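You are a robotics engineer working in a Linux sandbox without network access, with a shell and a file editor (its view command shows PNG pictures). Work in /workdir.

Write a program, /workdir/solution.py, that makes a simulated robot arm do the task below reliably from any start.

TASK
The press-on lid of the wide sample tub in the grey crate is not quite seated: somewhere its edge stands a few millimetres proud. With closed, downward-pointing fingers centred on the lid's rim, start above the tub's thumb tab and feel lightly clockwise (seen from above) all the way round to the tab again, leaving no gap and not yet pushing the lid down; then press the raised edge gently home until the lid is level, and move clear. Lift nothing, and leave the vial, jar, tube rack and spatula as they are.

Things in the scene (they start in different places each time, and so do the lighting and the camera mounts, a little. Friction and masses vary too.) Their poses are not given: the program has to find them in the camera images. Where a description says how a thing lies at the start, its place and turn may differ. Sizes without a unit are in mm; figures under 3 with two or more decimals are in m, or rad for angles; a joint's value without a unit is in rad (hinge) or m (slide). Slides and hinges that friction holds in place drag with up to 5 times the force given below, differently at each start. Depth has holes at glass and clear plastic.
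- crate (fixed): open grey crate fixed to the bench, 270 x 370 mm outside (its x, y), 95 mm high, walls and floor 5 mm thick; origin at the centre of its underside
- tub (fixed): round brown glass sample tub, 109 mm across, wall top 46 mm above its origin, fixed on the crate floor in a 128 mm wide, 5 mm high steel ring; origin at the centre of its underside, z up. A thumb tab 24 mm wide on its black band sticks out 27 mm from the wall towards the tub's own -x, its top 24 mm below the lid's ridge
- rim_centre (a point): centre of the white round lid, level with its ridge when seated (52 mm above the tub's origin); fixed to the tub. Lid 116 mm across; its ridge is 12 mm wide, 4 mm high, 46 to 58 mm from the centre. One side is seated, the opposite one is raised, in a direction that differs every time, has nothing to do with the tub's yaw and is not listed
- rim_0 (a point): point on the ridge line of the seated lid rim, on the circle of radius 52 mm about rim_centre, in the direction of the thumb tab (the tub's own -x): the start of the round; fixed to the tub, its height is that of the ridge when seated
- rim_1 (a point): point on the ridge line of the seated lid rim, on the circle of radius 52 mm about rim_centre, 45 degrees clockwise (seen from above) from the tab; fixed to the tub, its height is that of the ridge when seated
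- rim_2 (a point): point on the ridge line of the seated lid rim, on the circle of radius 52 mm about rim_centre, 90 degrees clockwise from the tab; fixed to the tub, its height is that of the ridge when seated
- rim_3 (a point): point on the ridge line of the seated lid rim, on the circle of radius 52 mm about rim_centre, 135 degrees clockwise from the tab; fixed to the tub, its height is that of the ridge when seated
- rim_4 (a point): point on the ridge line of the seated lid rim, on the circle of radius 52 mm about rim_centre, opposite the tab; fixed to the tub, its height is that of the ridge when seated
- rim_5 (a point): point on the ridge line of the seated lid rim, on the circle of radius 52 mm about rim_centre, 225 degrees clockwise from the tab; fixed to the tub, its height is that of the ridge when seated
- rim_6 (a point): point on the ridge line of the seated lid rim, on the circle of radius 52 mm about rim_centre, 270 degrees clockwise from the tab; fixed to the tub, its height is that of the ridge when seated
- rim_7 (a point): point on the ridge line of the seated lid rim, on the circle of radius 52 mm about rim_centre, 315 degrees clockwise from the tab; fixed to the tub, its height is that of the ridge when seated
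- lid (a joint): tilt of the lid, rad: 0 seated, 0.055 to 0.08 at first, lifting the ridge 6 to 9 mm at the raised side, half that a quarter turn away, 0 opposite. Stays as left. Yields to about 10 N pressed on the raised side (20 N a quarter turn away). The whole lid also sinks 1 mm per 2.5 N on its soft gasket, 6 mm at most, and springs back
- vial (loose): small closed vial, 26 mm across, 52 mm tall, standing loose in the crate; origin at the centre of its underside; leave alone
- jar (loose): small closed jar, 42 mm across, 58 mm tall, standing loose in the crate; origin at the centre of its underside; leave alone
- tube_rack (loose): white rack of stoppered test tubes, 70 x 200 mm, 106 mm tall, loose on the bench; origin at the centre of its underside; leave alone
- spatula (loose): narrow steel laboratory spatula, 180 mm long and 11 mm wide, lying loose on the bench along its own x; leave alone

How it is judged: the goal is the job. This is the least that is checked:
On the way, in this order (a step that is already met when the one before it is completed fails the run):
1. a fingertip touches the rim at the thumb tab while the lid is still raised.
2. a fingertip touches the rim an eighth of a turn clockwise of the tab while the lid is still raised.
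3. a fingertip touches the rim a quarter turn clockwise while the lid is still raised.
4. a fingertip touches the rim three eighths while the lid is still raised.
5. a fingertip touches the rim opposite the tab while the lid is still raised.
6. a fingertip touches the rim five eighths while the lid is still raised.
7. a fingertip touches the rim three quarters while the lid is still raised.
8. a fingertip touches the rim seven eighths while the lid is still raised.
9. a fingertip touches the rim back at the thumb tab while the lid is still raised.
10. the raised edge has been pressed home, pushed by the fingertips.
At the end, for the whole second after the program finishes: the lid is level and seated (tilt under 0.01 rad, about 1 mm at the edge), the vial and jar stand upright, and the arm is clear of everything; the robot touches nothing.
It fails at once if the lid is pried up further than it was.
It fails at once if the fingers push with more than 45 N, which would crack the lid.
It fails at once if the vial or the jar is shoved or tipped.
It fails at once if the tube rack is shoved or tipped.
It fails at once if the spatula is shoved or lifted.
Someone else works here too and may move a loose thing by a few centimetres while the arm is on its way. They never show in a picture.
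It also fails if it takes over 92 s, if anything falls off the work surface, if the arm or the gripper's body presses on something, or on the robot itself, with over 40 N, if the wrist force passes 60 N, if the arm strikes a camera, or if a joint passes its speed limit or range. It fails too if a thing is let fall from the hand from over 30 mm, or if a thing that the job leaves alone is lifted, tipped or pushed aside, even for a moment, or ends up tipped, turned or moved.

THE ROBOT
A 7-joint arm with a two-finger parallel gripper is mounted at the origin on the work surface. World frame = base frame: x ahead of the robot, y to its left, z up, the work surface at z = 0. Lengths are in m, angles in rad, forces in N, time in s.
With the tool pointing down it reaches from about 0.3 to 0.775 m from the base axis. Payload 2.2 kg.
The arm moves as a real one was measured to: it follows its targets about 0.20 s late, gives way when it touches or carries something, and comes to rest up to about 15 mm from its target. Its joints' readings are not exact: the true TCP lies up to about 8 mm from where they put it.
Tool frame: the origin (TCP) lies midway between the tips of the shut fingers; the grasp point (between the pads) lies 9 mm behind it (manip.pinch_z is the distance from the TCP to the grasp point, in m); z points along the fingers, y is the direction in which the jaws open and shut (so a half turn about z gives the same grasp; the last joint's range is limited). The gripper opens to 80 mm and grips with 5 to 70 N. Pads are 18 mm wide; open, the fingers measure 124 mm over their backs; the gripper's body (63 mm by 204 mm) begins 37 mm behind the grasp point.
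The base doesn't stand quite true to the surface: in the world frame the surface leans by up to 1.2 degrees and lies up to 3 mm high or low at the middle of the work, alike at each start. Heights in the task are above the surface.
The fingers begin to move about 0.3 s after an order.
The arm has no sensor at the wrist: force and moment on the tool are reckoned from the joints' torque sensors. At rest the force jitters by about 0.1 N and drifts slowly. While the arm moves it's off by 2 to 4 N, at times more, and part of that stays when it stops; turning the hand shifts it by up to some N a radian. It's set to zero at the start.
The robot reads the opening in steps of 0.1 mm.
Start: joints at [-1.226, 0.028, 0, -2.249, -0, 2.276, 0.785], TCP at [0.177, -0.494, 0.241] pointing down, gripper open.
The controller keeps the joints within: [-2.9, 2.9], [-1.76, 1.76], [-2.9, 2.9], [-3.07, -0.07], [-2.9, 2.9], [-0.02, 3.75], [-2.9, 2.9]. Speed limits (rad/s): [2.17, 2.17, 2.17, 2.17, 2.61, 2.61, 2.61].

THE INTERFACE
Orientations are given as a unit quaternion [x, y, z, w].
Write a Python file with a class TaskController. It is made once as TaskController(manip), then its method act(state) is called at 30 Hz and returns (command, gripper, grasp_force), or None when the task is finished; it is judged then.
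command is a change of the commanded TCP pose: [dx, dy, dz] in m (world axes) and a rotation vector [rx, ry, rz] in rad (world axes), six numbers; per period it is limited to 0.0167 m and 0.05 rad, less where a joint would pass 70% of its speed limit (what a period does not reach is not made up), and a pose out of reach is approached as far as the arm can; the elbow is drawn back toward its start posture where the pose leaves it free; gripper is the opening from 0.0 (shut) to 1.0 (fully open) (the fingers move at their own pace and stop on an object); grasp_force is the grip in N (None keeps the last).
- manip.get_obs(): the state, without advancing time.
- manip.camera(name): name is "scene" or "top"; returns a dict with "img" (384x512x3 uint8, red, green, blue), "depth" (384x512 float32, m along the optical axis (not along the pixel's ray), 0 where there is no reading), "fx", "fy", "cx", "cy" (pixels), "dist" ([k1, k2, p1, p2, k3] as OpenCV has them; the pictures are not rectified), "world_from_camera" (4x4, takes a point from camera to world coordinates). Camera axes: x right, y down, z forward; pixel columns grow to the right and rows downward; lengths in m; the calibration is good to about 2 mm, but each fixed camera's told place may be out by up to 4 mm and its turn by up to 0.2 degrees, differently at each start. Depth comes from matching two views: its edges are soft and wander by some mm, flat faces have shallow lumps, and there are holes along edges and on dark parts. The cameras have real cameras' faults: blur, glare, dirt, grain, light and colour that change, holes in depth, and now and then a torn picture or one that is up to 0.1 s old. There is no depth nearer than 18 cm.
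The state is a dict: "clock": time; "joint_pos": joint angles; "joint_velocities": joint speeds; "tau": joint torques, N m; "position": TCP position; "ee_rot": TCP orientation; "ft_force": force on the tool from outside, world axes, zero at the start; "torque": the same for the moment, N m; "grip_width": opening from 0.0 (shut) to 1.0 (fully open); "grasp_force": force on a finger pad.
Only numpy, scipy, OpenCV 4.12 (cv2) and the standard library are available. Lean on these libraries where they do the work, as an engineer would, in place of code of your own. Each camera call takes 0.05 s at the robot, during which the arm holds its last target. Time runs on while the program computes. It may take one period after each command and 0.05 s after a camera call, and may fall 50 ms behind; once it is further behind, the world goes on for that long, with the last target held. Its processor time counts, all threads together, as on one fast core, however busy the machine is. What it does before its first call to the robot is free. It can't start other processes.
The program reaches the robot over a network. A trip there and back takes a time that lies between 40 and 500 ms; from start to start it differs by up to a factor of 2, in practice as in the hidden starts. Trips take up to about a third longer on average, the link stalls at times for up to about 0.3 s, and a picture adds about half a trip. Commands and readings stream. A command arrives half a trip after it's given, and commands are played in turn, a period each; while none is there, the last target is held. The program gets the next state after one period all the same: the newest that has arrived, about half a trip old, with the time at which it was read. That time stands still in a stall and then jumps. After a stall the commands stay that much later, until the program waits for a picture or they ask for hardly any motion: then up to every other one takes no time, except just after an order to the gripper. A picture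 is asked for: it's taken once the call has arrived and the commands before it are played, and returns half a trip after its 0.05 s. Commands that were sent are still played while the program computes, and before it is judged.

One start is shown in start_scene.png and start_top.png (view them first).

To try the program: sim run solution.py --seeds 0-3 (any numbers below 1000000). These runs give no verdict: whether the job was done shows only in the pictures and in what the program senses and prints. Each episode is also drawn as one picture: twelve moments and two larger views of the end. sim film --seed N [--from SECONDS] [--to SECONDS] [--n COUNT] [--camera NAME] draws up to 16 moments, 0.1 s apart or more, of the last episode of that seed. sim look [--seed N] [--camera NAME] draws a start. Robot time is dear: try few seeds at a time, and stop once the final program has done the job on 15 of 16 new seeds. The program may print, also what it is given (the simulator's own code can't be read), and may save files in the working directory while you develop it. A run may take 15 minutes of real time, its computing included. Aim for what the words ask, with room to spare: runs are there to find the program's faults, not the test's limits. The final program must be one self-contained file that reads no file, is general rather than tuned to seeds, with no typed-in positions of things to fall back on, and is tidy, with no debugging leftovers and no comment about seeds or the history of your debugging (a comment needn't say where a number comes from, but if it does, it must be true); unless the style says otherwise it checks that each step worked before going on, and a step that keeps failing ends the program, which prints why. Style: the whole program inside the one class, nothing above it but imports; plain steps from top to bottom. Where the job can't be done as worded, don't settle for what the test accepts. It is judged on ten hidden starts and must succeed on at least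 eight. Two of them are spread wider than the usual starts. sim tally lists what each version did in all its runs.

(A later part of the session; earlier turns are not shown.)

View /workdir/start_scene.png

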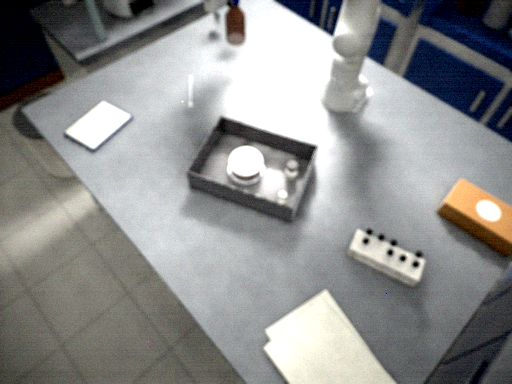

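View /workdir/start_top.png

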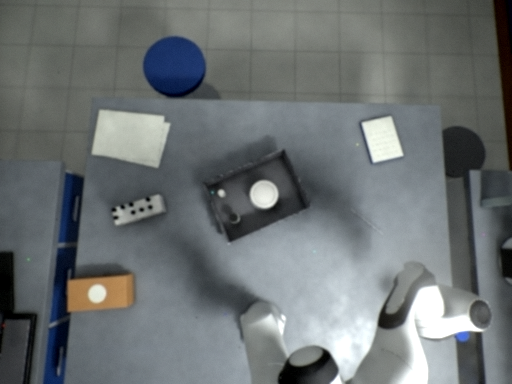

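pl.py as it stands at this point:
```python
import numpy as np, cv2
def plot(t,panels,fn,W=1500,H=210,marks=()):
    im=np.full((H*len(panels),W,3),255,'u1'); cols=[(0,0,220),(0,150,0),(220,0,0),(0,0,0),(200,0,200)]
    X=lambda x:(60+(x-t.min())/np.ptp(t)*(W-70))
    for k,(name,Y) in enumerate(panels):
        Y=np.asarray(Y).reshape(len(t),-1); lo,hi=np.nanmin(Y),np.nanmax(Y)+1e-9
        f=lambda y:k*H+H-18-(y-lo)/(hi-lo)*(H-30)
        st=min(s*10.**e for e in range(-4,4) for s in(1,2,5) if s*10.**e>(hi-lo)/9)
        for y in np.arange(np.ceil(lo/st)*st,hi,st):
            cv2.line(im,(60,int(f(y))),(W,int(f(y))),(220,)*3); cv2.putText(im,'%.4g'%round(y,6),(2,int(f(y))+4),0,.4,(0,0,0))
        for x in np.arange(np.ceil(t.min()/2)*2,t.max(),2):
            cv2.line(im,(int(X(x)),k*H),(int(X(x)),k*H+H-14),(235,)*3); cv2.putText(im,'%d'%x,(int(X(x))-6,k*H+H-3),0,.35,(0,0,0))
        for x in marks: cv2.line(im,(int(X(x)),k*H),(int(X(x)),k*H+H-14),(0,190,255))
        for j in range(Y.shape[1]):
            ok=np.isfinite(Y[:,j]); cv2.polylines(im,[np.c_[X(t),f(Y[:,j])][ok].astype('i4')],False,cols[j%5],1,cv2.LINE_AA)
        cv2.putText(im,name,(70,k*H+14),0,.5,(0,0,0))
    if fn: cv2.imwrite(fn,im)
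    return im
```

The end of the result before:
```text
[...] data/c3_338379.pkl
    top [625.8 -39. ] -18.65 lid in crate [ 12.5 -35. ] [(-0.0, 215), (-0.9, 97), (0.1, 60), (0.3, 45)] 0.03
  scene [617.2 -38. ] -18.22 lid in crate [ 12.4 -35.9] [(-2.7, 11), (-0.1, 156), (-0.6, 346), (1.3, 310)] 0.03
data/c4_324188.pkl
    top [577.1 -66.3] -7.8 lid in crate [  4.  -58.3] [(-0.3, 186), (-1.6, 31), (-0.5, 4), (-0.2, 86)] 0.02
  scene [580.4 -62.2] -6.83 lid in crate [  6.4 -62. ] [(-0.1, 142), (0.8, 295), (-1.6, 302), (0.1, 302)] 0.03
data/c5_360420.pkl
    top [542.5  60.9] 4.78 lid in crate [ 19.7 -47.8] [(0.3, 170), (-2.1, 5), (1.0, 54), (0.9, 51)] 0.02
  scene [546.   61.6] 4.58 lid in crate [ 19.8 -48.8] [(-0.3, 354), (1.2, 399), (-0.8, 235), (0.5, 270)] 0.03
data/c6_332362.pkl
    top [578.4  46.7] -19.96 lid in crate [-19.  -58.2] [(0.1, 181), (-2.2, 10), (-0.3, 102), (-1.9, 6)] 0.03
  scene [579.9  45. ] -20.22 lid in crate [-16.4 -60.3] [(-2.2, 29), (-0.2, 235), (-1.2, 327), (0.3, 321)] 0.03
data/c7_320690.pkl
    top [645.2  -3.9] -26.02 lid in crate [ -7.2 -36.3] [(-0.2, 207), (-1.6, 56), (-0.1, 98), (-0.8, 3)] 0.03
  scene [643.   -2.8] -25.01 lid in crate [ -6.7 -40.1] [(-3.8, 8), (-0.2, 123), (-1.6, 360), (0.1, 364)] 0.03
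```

```bash
cd /workdir; cat > solution.py <<'E'
import cv2
import numpy as np
from scipy import ndimage, optimize
from scipy.spatial.transform import Rotation


class TaskController:
    """Feels round the rim of the tub's lid and presses its raised edge home.

    job() lists the steps. Methods that move the arm are generators: they
    yield one target pose per control period. Units are m, rad, N and s.
    """

    DT = 1 / 30
    DEADLINE = 87.0                  # leaves time to move clear
    UP = np.array([0.0, 0.0, 1.0])

    # Sizes; heights are above the bench.
    CRATE_INSIDE = np.array([0.130, 0.180])   # half lengths
    WALL_THICKNESS = 0.005
    WALL_TOP = 0.095
    RIDGE_RADIUS = 0.052
    RIDGE_TOP = 0.057
    TAB_TOP = 0.033
    GASKET_STIFFNESS = 2500.0
    GASKET_TRAVEL = 0.006
    FINGER_HALF_WIDTH = 0.009
    HAND_HALF_LENGTH = 0.102

    # Forces and pace.
    WALL_FORCE = 5.0
    FEEL_FORCE = 3.5
    PRESS_RATE = 3.5                 # N/s
    PRESS_LIMIT = 32.0
    PAD_FRICTION = 0.8
    ROUND_TIME = 15.0

    # The arm acts as a spring to its target, in tool and in joint space, with
    # dry friction in the joints. Links: modified DH a, d and sin(alpha).
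    LINKS = ((0, 0.333, 0), (0, 0, -1), (0, 0.316, 1), (0.0825, 0, 1),
             (-0.0825, 0.384, -1), (0, 0, 1), (0.088, 0, 1))
    TOOL_STIFFNESS = np.diag([400.0, 400, 400, 15, 15, 15])
    JOINT_STIFFNESS = np.diag([40.0, 30, 50, 25, 35, 25, 10])
    JOINT_FRICTION = np.array([0.5, 1.13, 0, 0.75, 0, 0.62, 0.38])
    JOINT_BIAS = np.array([0, -0.87, 0, 0.5, 0, 0, 0])

    def __init__(self, manip):
        self.manip = manip
        self.steps = self.run()
        self.sent = None                 # pose commanded so far
        self.slip = np.zeros(7)          # way each joint is sliding, -1 to 1
        self.push = np.zeros(3)          # force asked of the fingers
        self.trim = np.zeros(3)          # correction of steady sideways error
        self.deadline = self.DEADLINE

    def act(self, state):
        self.state = state
        self.tcp = np.array(state["position"])
        if self.sent is None:
            self.goal = self.tcp.copy()
            self.attitude = Rotation.from_quat(state["ee_rot"])
            self.sent = (self.goal.copy(), self.attitude)
        target = next(self.steps, None)
        if target is None:
            return None
        shift = target[0] - self.sent[0]
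        turn = (target[1] * self.sent[1].inv()).as_rotvec()
        shift /= max(1.0, np.linalg.norm(shift) / 0.010)
        turn /= max(1.0, np.linalg.norm(turn) / 0.040)
        self.sent = (self.sent[0] + shift, Rotation.from_rotvec(turn) * self.sent[1])
        return np.r_[shift, turn], 0.0, 20.0

    # ------------------------------------------------------------ the steps

    def run(self):
        try:
            yield from self.job()
        except RuntimeError as why:
            print(f"Stopped: {why}")
        self.deadline = np.inf
        yield from self.move_clear()

    def job(self):
        # 1. Find the crate, the lid and the thumb tab.
        self.survey()

        # 2. Cameras and joint readings disagree by about the ridge's width:
        #    touch two walls of the fixed crate to tie the two together.
        for axis in (1, 0):
            yield from self.touch_off_wall(axis)
        if self.state["grip_width"] > 0.03:
            raise RuntimeError("the fingers did not close")

        # 3. Feel clockwise round the rim, from the tab back to the tab.
        yield from self.feel_rim()

        # 4. Press the raised edge home, harder if the lid is not yet level.
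        for margin in (2.0, 6.0, 10.0):
            yield from self.press_home(margin)
            tilt = yield from self.measure_tilt()
            if abs(tilt) < 0.01:
                print(f"Lid seated: tilt left {tilt:.4f} rad")
                return
        raise RuntimeError(f"the lid is still tilted by {tilt:.3f} rad")

    def survey(self):
        """Places the lid, its tab and the crate, using both cameras."""
        for _ in range(3):
            top, scene = self.look("top"), self.look("scene")
            why = self.locate_lid(top) or self.locate_crate(top) or self.locate_tab(top)
            if why is None:
                break
        else:
            raise RuntimeError(why)

        self.centre, self.tab = top["lid"], top["tab"]
        self.bench = top["bench"]
        self.crate_axes = top["crate_axes"]
        self.lid_in_crate = top["lid_in_crate"]
        self.lean = top["plane"][:2]

        # The slanted view is coarser; it has a say only where it agrees.
        if self.locate_lid(scene) or self.locate_crate(scene):
            return
        second = self.crate_axes @ scene["crate_axes"].T @ scene["lid_in_crate"]
        if np.linalg.norm(second - self.lid_in_crate) < 0.006:
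            self.lid_in_crate = 0.7 * self.lid_in_crate + 0.3 * second
            self.bench = (self.bench + scene["bench"]) / 2
            self.lean = (self.lean + scene["plane"][:2]) / 2

    def touch_off_wall(self, axis):
        """Touches a crate wall with the fingers' flat side and corrects the
        lid's centre along that axis of the crate."""
        walls = []
        for side in (1, -1):
            outward = side * self.crate_axes[axis]
            distance = (self.CRATE_INSIDE[axis] - side * self.lid_in_crate[axis]
                        - self.FINGER_HALF_WIDTH)
            spot = self.centre + distance * outward
            cost = distance + abs(np.linalg.norm(spot) - 0.5)
            walls.append((cost, outward, spot))
        _, outward, spot = min(walls, key=lambda wall: wall[0])

        for gap, depth in ((0.022, 0.015), (0.032, 0.021)):
            start = np.r_[spot - gap * outward, self.bench + self.WALL_TOP - depth]
            above = np.r_[start[:2], self.bench + self.WALL_TOP + 0.035]
            yield from self.move(above, self.pointing_down(outward))
            yield from self.move(start)
            yield from self.hold(0.4)
            touched = yield from self.touch(np.r_[outward, 0], self.WALL_FORCE, gap + 0.02)
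            error = (self.tcp[:2] - spot) @ outward
            inside = abs(self.tcp[2] - start[2]) < 0.007
            yield from self.move(self.goal + np.r_[-0.012 * outward, 0])
            yield from self.move(np.r_[self.goal[:2], above[2] - 0.015])
            if touched and inside and abs(error) < 0.018:
                self.centre = self.centre + error * outward
                return
        raise RuntimeError("the crate's wall is not where the cameras show it")

    def feel_rim(self):
        """Goes round the rim and works out which side of the lid is raised."""
        self.upright = self.attitude
        self.hover = self.bench + self.RIDGE_TOP + 0.024
        for _ in range(2):
            yield from self.land(self.tab, self.upright)
            trace = yield from self.slide_round()

            # Unbroken contact with the ridge leaves a trace on a tilted plane.
            terms = np.c_[trace[:, :2] - self.centre, np.ones(len(trace))]
            plane = np.linalg.lstsq(terms, trace[:, 2], rcond=None)[0]
            scatter = np.abs(terms @ plane - trace[:, 2]).max()
            slope = plane[:2] - self.lean
            tilt = np.linalg.norm(slope)
            self.hover = trace[:, 2].max() + 0.008
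            yield from self.lift()
            if scatter < 0.002 and tilt > 0.025:
                self.raised = np.arctan2(slope[1], slope[0])
                self.rise = 2 * self.RIDGE_RADIUS * tilt
                print(f"Edge is {1000 * self.rise:.1f} mm proud, "
                      f"{np.degrees(self.tab - self.raised) % 360:.0f} deg clockwise of the tab")
                return
        raise RuntimeError("feeling round the rim gave no clean raised edge")

    def slide_round(self):
        """Slides once round the ridge at light force; returns the TCP's path."""
        trace = []
        floor = self.tcp[2] - 0.013
        full_turn = 2 * np.pi + 0.06
        asked = done = pace = widen = 0.0
        while done < full_turn:
            offset = self.tcp[:2] - self.centre
            done += self.wrap(self.tab - done - np.arctan2(offset[1], offset[0]))
            trace.append(self.tcp)
            if self.tcp[2] < floor:
                raise RuntimeError("the fingers slipped off the rim")

            # The goal leads the fingers, but never by much.
            pace = min(pace + self.DT, 1.0)
            asked = min(asked + pace * 2 * np.pi * self.DT / self.ROUND_TIME, done + 0.6,
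                        max(full_turn, done) + 0.1)
            widen += 0.8 * self.DT * (self.RIDGE_RADIUS - np.linalg.norm(offset))
            widen = np.clip(widen, -0.005, 0.005)
            angle = self.tab - asked
            place = self.centre + (self.RIDGE_RADIUS + widen) * self.radial(angle)
            way = np.r_[self.radial(angle - np.pi / 2), 0]
            push = self.FEEL_FORCE * (self.PAD_FRICTION * pace * way - self.UP)
            yield self.drive(np.r_[place, self.follow(self.UP)[2]], way, push)
        return np.array(trace)

    def press_home(self, margin):
        """Pushes ever harder on the raised edge until it has gone down by its
        rise, then dwells with `margin` more force."""
        # The lid sinks until the hand's body is about level with the wall's
        # top, so an end of the hand that overhangs the wall is tipped up a little.
        along = (self.lid_in_crate[1]
                 + self.RIDGE_RADIUS * self.radial(self.raised) @ self.crate_axes[1])
        overhang = abs(along) + self.HAND_HALF_LENGTH > self.CRATE_INSIDE[1] - 0.005
        to_wall = np.r_[np.sign(along) * self.crate_axes[1], 0]
        tip = Rotation.from_rotvec(0.04 * overhang * np.cross(to_wall, self.UP))
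        yield from self.land(self.raised, tip * self.upright)

        force = self.FEEL_FORCE
        start, zero = self.tcp[2], self.state["ft_force"][2] - force
        while force < self.PRESS_LIMIT - margin:
            load = self.state["ft_force"][2] - zero
            sunk = (min(load / self.GASKET_STIFFNESS, self.GASKET_TRAVEL)
                    - self.FEEL_FORCE / self.GASKET_STIFFNESS)
            if force > 9.0 and start - self.tcp[2] - sunk > self.rise - 0.0015:
                break
            force += self.PRESS_RATE * self.DT
            yield self.drive(self.follow(self.UP), -self.UP, -force * self.UP)
        for elapsed in np.arange(0, margin / self.PRESS_RATE + 0.8, self.DT):
            extra = min(self.PRESS_RATE * elapsed, margin)
            yield self.drive(self.follow(self.UP), -self.UP, -(force + extra) * self.UP)
        yield from self.lift()

    def measure_tilt(self):
        """Compares the rim's height on the pressed side and opposite it."""
        heights = []
        for angle in (self.raised, self.raised + np.pi):
            yield from self.land(angle, self.upright)
            heights.append(self.tcp[2] - self.lean @ self.tcp[:2])
            self.hover = self.tcp[2] + 0.008
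            yield from self.lift()
        self.rise = heights[0] - heights[1]
        return self.rise / (2 * self.RIDGE_RADIUS)

    def move_clear(self):
        yield from self.move(np.r_[self.goal[:2], max(self.goal[2], 0.2)])
        yield from self.hold(0.5)

    # --------------------------------------------------------------- motion

    def land(self, angle, attitude):
        """Sets the fingertips lightly on the ridge."""
        above = np.r_[self.centre + self.RIDGE_RADIUS * self.radial(angle), self.hover]
        for _ in range(2):
            yield from self.move(np.r_[above[:2], max(self.hover, self.goal[2])], attitude)
            yield from self.move(above)
            yield from self.hold(0.4)
            reach = self.hover - (self.bench + self.RIDGE_TOP - 0.015)
            touched = yield from self.touch(-self.UP, self.FEEL_FORCE, reach)
            if touched and np.linalg.norm(self.tcp[:2] - above[:2]) < 0.005:
                return
            yield from self.lift()
        raise RuntimeError("the fingers could not be set on the rim")

    def lift(self):
        """Takes the load off and raises the fingers to the hovering height."""
        yield from self.move(np.r_[self.goal[:2], self.hover])
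        while self.tcp[2] < self.hover - 0.004:
            yield self.drive(self.goal + 0.004 * self.DT * self.UP, self.UP)

    def touch(self, way, force, reach):
        """Lets a light force carry the fingers along `way` until they stand
        still. Returns False if they go further than `reach`."""
        start = self.goal @ way
        times, travel = [], []
        while True:
            times.append(self.state["clock"])
            travel.append(self.tcp @ way - start)
            if travel[-1] > reach:
                return False
            recent = travel[np.searchsorted(times, times[-1] - 0.6) - 1:]
            if times[-1] - times[0] > 1.6 and np.ptp(recent) < 0.0003:
                return True
            if way[2] and np.ptp(recent) > 0.001:
                self.trim[:2] += 0.7 * self.DT * (self.goal - self.tcp)[:2]
            yield self.drive(self.follow(way), way, force * way)

    def move(self, goal, attitude=None):
        """Moves smoothly in a straight line, letting go of any push."""
        start, start_attitude, push = self.goal, self.attitude, self.push
        turn = np.zeros(3) if attitude is None else (attitude * start_attitude.inv()).as_rotvec()
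        duration = max(0.25 + 3.6 * np.sqrt(np.linalg.norm(goal - start)),
                       1.5 * np.linalg.norm(turn))
        for share in np.linspace(0, 1, int(duration / self.DT) + 1)[1:]:
            share = share * share * (3 - 2 * share)
            self.attitude = Rotation.from_rotvec(share * turn) * start_attitude
            yield self.drive(start + share * (goal - start), goal - start, (1 - share) * push)

    def hold(self, duration):
        for _ in range(round(duration / self.DT)):
            yield self.drive(self.goal, np.zeros(3))

    def follow(self, axis):
        """The goal, eased along `axis` to where the fingers are, so that along
        it the arm keeps a force rather than a place."""
        return self.goal + 0.2 * ((self.tcp - self.goal) @ axis) * axis

    def drive(self, goal, way, push=(0.0, 0.0, 0.0)):
        """The target pose that stretches the arm's spring just enough to beat
        joint friction along `way` and to exert `push` at `goal`."""
        if self.state["clock"] > self.deadline:
            raise RuntimeError("out of time")
        self.goal, self.push = goal, np.array(push)
        jacobian = self.jacobian()
        if np.linalg.norm(way) > 1e-6:
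            used = self.JOINT_FRICTION > 0
            rates = np.zeros(7)
            twist = np.r_[way / np.linalg.norm(way), 0, 0, 0]
            rates[used] = np.linalg.lstsq(jacobian[:, used], twist, rcond=None)[0]
            self.slip += 0.25 * (np.tanh(rates / 0.2) - self.slip)
        torque = self.JOINT_BIAS + self.JOINT_FRICTION * self.slip + jacobian[:3].T @ self.push
        stiffness = jacobian.T @ self.TOOL_STIFFNESS @ jacobian + self.JOINT_STIFFNESS
        stretch = jacobian @ np.linalg.solve(stiffness, torque)
        self.trim = np.clip(self.trim, -0.005, 0.005)
        return goal + self.trim + stretch[:3], Rotation.from_rotvec(stretch[3:]) * self.attitude

    def jacobian(self):
        frame, axes, origins = np.eye(4), [], []
        for (a, d, sa), angle in zip(self.LINKS, self.state["joint_pos"]):
            c, s, ca = np.cos(angle), np.sin(angle), 1 - abs(sa)
            frame = frame @ [[c, -s, 0, a], [s * ca, c * ca, -sa, -d * sa],
                             [s * sa, c * sa, ca, d * ca], [0, 0, 0, 1]]
            axes.append(frame[:3, 2])
            origins.append(frame[:3, 3])
        return np.c_[np.cross(axes, self.tcp - origins), axes].T

    def pointing_down(self, normal):
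        """Fingers down with their flat sides facing along `normal`; of the two
        such turns, the one that keeps the last joint near mid-range."""
        middle = np.arctan2(self.centre[1], self.centre[0]) + np.pi / 4
        yaw = middle + self.wrap(2 * (np.arctan2(normal[1], normal[0]) - middle)) / 2
        return Rotation.from_euler("xz", [np.pi, yaw])

    @staticmethod
    def radial(angle):
        return np.stack([np.cos(angle), np.sin(angle)], axis=-1)

    @staticmethod
    def wrap(angle):
        return (angle + np.pi) % (2 * np.pi) - np.pi

    # ----------------------------------------------------------- perception
    # The locate methods add to a view; they return None, or what went wrong.

    def look(self, name):
        """The median of three pictures, with the depth as points (x, y, height
        above the bench) over the work area."""
        shots = [self.manip.camera(name) for _ in range(3)]
        view = dict(shots[0])
        greys = [cv2.cvtColor(shot["img"], cv2.COLOR_RGB2GRAY) for shot in shots]
        view["grey"] = np.median(greys, axis=0).astype(np.float32)
        view["matrix"] = np.array([[view["fx"], 0, view["cx"]],
                                   [0, view["fy"], view["cy"]], [0, 0, 1]])
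        depth = np.median([shot["depth"] for shot in shots], axis=0)
        rows, columns = np.nonzero(depth)
        pixels = np.c_[columns, rows].astype(np.float32)[:, None]
        rays = cv2.undistortPoints(pixels, view["matrix"], view["dist"])[:, 0]
        pose = view["world_from_camera"]
        points = np.c_[rays, np.ones(len(rays))] * depth[rows, columns, None]
        points = points @ pose[:3, :3].T + pose[:3, 3]
        points = points[np.all((points > [0.2, -0.5, -0.05]) & (points < [0.9, 0.5, 0.13]), axis=1)]

        terms, plane = np.c_[points[:, :2], np.ones(len(points))], np.zeros(3)
        for tolerance in (0.025, 0.012, 0.006, 0.006):
            flat = np.abs(terms @ plane - points[:, 2]) < tolerance
            plane = np.linalg.lstsq(terms[flat], points[flat, 2], rcond=None)[0]
        points[:, 2] -= terms @ plane
        view["plane"], view["points"] = plane, points
        return view

    def sample(self, view, centre, angles, radii, height):
        """Brightness on a level polar grid, one row per angle."""
        xy = centre + self.radial(angles)[:, None] * radii[:, None]
        points = np.dstack([xy, np.full(xy.shape[:2], view["bench"] + height)])
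        pose = np.linalg.inv(view["world_from_camera"])
        pixels, _ = cv2.projectPoints(points.reshape(-1, 3), cv2.Rodrigues(pose[:3, :3])[0],
                                      pose[:3, 3], view["matrix"], view["dist"])
        pixels = pixels.reshape(xy.shape).astype(np.float32)
        return cv2.remap(view["grey"], pixels, None, cv2.INTER_CUBIC)

    def locate_lid(self, view):
        """Finds a lid-high disc in the depth, then its outline in the picture."""
        points, cell, corner = view["points"], 0.004, np.array([0.2, -0.5])
        heights = np.full((176, 251), -1.0)
        np.maximum.at(heights, tuple(((points[:, :2] - corner) / cell).astype(int).T), points[:, 2])
        nearest = ndimage.distance_transform_edt(heights == -1, return_distances=False,
                                                 return_indices=True)
        heights = heights[tuple(nearest)]
        radius = cell * np.hypot(*np.mgrid[-21:22, -21:22])
        disc, ring = radius < 0.05, (radius > 0.066) & (radius < 0.082)
        score = (cv2.filter2D(1.0 * (abs(heights - self.RIDGE_TOP) < 0.016), -1, disc / disc.sum())
                 + cv2.filter2D(1.0 * (heights < 0.035), -1, ring / ring.sum()))
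        score = cv2.GaussianBlur(score, (0, 0), 1.5)
        if score.max() < 1.5:
            return "the lid is not to be seen"
        centre = corner + cell * (np.array(np.unravel_index(score.argmax(), score.shape)) + 0.5)
        view["bench"] = view["plane"] @ np.r_[centre, 1]

        angles, radii = np.radians(np.arange(0, 360, 5)), np.arange(0.044, 0.074, 0.0005)
        for _ in range(3):
            profiles = self.sample(view, centre, angles, radii, self.RIDGE_TOP)
            fall = ndimage.gaussian_filter1d(profiles, 3, axis=1, order=1).argmin(axis=1)
            edge = centre + self.radial(angles) * radii[fall, None]
            fit = optimize.least_squares(
                lambda circle: np.linalg.norm(edge - circle[:2], axis=1) - circle[2],
                np.r_[centre, 0.058], loss="cauchy", f_scale=0.0007)
            centre = fit.x[:2]
        if not 0.054 < fit.x[2] < 0.066 or np.median(np.abs(fit.fun)) > 0.0025:
            return "the lid's outline is unclear"
        view["lid"] = centre
        return None

    def locate_crate(self, view):
        """Fits the crate's rectangle to the top of its walls."""
        points = view["points"]
        distance = np.linalg.norm(points[:, :2] - view["lid"], axis=1)
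        high = (points[:, 2] > 0.068) & (points[:, 2] < 0.105)
        walls = points[high & (distance > 0.075) & (distance < 0.36), :2]
        if len(walls) < 100:
            return "the crate is not to be seen"

        def axes(yaw):
            return self.radial(np.array([yaw, yaw + np.pi / 2]))

        def misfit(pose):
            local = np.abs((walls - pose[:2]) @ axes(pose[2]).T)
            return (local - self.CRATE_INSIDE - self.WALL_THICKNESS / 2).max(axis=1)

        guesses = [optimize.least_squares(misfit, np.r_[view["lid"], yaw], loss="cauchy",
                                          f_scale=0.02, max_nfev=15)
                   for yaw in np.radians(np.arange(-90, 90, 15))]
        best = min(guesses, key=lambda guess: guess.cost)
        fit = optimize.least_squares(misfit, best.x, loss="cauchy", f_scale=0.005)
        if np.mean(np.abs(fit.fun) < 0.008) < 0.45:
            return "the crate's outline is unclear"
        view["crate_axes"] = axes(fit.x[2])
        view["lid_in_crate"] = view["crate_axes"] @ (view["lid"] - fit.x[:2])
        return None

    def locate_tab(self, view):
        """The tab is the dark, half-high spot just outside the lid."""
        angles = np.radians(np.arange(360))
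        offset, height = view["points"][:, :2] - view["lid"], view["points"][:, 2]
        distance = np.linalg.norm(offset, axis=1)
        ledge = offset[(distance > 0.064) & (distance < 0.086) & (abs(height - self.TAB_TOP) < 0.013)]
        apart = self.wrap(angles[:, None] - np.arctan2(ledge[:, 1], ledge[:, 0]))
        votes = np.exp(-0.5 * (apart / 0.15) ** 2).sum(axis=1)

        shade = self.sample(view, view["lid"], angles, np.arange(0.068, 0.079, 0.002), self.TAB_TOP)
        shade = ndimage.gaussian_filter1d(np.log(5 + shade.clip(0).mean(axis=1)), 3, mode="wrap")
        darkness = (np.roll(shade, 17) + np.roll(shade, -17)) / 2 - shade
        best = np.argmax(votes * (1 + darkness.clip(0, 1)))
        if votes[best] < 4:
            return "the thumb tab is not to be seen"
        view["tab"] = angles[best]
        return None
E
cat > wrap.txt <<'E'

import pickle
Core=TaskController
class TaskController(Core):
    def __init__(s,m):
        Core.__init__(s,m); s.log=[]; s.ph=0; s.ev=[]; s.shots={}; cam=m.camera; outer=s
        class M:
            def camera(_,n):
                r=cam(n); outer.shots.setdefault(n,[]).append(r); return r
        s.manip=M(); s.probe={}
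    def act(s,st):
        r=Core.act(s,st)
        s.log.append(np.r_[st['clock'],s.ph,s.sent[0],st['position'],st['ft_force'],st['torque'],st['ee_rot'],st['joint_pos'],st['joint_velocities'],st['tau'],s.goal,s.push,s.trim])
        if r is None:
            d={k:v for k,v in s.__dict__.items() if k not in('manip','steps')}; d['log']=np.array(s.log)
            pickle.dump(d,open('/workdir/logs/%s_%d_%d.pkl'%(TAG,s.c0[0]*1e4,s.c0[1]*1e4),'wb'))
        return r
    def survey(s):
        s.c0=np.zeros(2); Core.survey(s); s.c0=s.centre.copy()
    def tag(s,ph,g):
        old=s.ph; s.ph=ph; r=yield from g; s.ph=old; return r
    def touch(s,w,*a): return s.tag(2 if w[2] else 1,Core.touch(s,w,*a))
    def slide_round(s): return s.tag(3,Core.slide_round(s))
    def press_home(s,m): return s.tag(4,Core.press_home(s,m))
    def job(s):
        yield from Core.job(s)
        print('done at %.1f'%s.state['clock'],'c0',(s.c0*1e3).round(1),'corr',((s.centre-s.c0)*1e3).round(1),'in crate',(s.lid_in_crate*1e3).round(),'tab %.0f'%np.degrees(s.tab),'trim',(s.trim*1e3).round(1))
        if not PROBE: return
        s.deadline=89; s.ph=9
        yield from s.move(np.r_[s.centre+.028*s.crate_axes[0],s.hover-.003]); yield from Core.touch(s,-s.UP,3.5,.03)
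        out=[]
        for k,sg,r0 in((0,1,.030),(1,1,.026),(0,-1,.030),(1,-1,.026)):
            d=sg*s.crate_axes[k]; p0=s.goal[:2].copy(); p1=s.centre+(r0-.003)*d
            for a,b,n in((p0,p1,36),(p1,p1+.003*d,10),(p1+.003*d,p1+.013*d,25),(p1+.013*d,p1+.013*d,22)):
                w=np.r_[(b-a) if np.linalg.norm(b-a)>1e-3 else d,0]; w/=np.linalg.norm(w)
                for i in range(n): yield s.drive(np.r_[a+(b-a)*(i+1)/n,s.follow(s.UP)[2]],w,2.5*(.8*w-s.UP))
            out.append(s.crate_axes@(s.tcp[:2]-s.centre)*1e3)
        s.probe=o=np.array(out); print('probe',o.round(1).tolist(),'err',round((o[0,0]+o[2,0])/2,1),round((o[1,1]+o[3,1])/2,1))
E
cat > mk.sh <<'E'
(cat solution.py; echo "TAG='$1'; PROBE=$2"; cat wrap.txt) > dev.py
E
cat > off.py <<'E'
import glob,pickle,numpy as np,time,sys
from solution import TaskController as T
for f in sorted(glob.glob(sys.argv[1])):
    d=pickle.load(open(f,'rb')); d=d.get('shots',d)
    class M:
        n={'top':0,'scene':0}
        def camera(s,k): s.n[k]+=1; return d[k][(s.n[k]-1)%len(d[k])]
    c=T(M()); t=time.process_time(); c.survey(); t=time.process_time()-t
    o=[]
    for k in('top','scene'):
        v=c.look(k); w=c.locate_lid(v) or c.locate_crate(v) or c.locate_tab(v)
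        o.append(w or ((c.crate_axes@v['crate_axes'].T@v['lid_in_crate']*1e3).round(1),round(np.degrees(v['tab']))))
    print(f[5:],(c.centre*1e3).round(1),(c.lid_in_crate*1e3).round(1),round(np.degrees(c.tab)),(c.lean*1e3).round(1),o,round(t,2))
E
python3 off.py 'data/c*'; sh mk.sh a 1; sim run dev.py --seeds 1-2
cat > p3.py <<'E'
import pickle,glob,sys,os
from pl import *
for n,f in enumerate(sorted(glob.glob('logs/%s*'%sys.argv[1]),key=os.path.getmtime)):
    d=pickle.load(open(f,'rb')); L=d['log']; L=L[(L[:,0]>5)&(L[:,1]!=9)]; t=L[:,0]; print(n,f)
    o=np.r_[d['centre'],d['bench']]; P=(L[:,5:8]-o)*1e3; G=(L[:,39:42]-o)*1e3; f0=L[np.argmax(L[:,1]==2),8:11]
    plot(t,[('xy',np.c_[P[:,:2],G[:,:2]]),('r',np.c_[np.hypot(*P[:,:2].T),np.hypot(*G[:,:2].T)].clip(45,60)),('z pos,goal',np.c_[P[:,2],G[:,2]].clip(40,90)),('Fz, push',np.c_[L[:,10]-f0[2],-L[:,44]].clip(-3,25)),('Fxy',L[:,8:10]-f0[:2])],'p%d.png'%n,W=1900,marks=t[1:][np.diff(L[:,1])!=0])
E
python3 p3.py a_
```

View /workdir/p0.png

View /workdir/p1.png

```text
c0_346481.pkl [558.2  -7.2] [-17.  -56.4] 146 [-6.  -5.1] [(array([-16.9, -56.5]), 147), (array([-16., -56.]), 146)] 0.66
c1_333209.pkl [601.7   2. ] [  2.8 -43.1] 145 [-4.8 -2.4] [(array([  2.4, -42.9]), 145), (array([  3.9, -44.4]), 142)] 0.67
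c2_323511.pkl [600.5 108.3] [ -9.2 -56.7] 191 [-6.3  0.3] [(array([ -8.7, -56. ]), 191), (array([ -9.8, -56.4]), 187)] 0.67
c3_338379.pkl [626.5 -76. ] [ 12.5 -35.2] 180 [-8.1 -2.4] [(array([ 12.8, -34.4]), 181), (array([ 13. , -34.5]), 177)] 0.67
c4_324188.pkl [ 573.1 -124.5] [  4.6 -59.5] 138 [-8.1 -3.4] [(array([  4. , -59.6]), 144), (array([  6.3, -61.3]), 140)] 0.68
c5_360420.pkl [566.2  14.8] [ 19.8 -48.2] 165 [-5.9 -5.1] [(array([ 19.3, -47.6]), 169), (array([ 19.4, -49.2]), 165)] 0.68
c6_332362.pkl [540.7  -1.6] [-18.4 -59.5] 118 [-7.6 -4.1] [(array([-18.4, -58.3]), 120), (array([-20.1, -60.7]), 117)] 0.67
c7_320690.pkl [622.9 -33.4] [ -7.4 -35.9] 182 [-2.8 -5.4] [(array([ -7.3, -36.9]), 183), (array([ -7. , -44.1]), 179)] 0.65
seed 1: ran (16.03 s, 0.17 s of it while the program computed)
  peaks (forces smoothed over 0.04 s; joint_speed as a share of its limit): {'wrist_N': 1.52, 'joint_speed': 0.7}
  printed:
    Stopped: the crate's wall is not where the cameras show it
seed 2: ran (77.89 s, 0.17 s of it while the program computed)
  peaks (forces smoothed over 0.04 s; joint_speed as a share of its limit): {'wrist_N': 16.06, 'joint_speed': 0.42}
  printed:
    Edge is 5.5 mm proud, 309 deg clockwise of the tab
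    Lid seated: tilt left -0.0069 rad
    done at 59.2 c0 [601.5   1.8] corr [ 0.9 -1.5] in crate [  3. -43.] tab 146 trim [ 3.1 -0.   0. ]
    probe [[36.3, -0.3], [4.7, 32.8], [-34.5, 1.2], [1.3, -30.3]] err 0.9 1.3
seed 1 drawn, picture: /workdir/pics/film_14_1.png
seed 2 drawn, picture: /workdir/pics/film_14_2.png
2 run
0 logs/a_6004_1083.pkl
1 logs/a_6014_18.pkl
```

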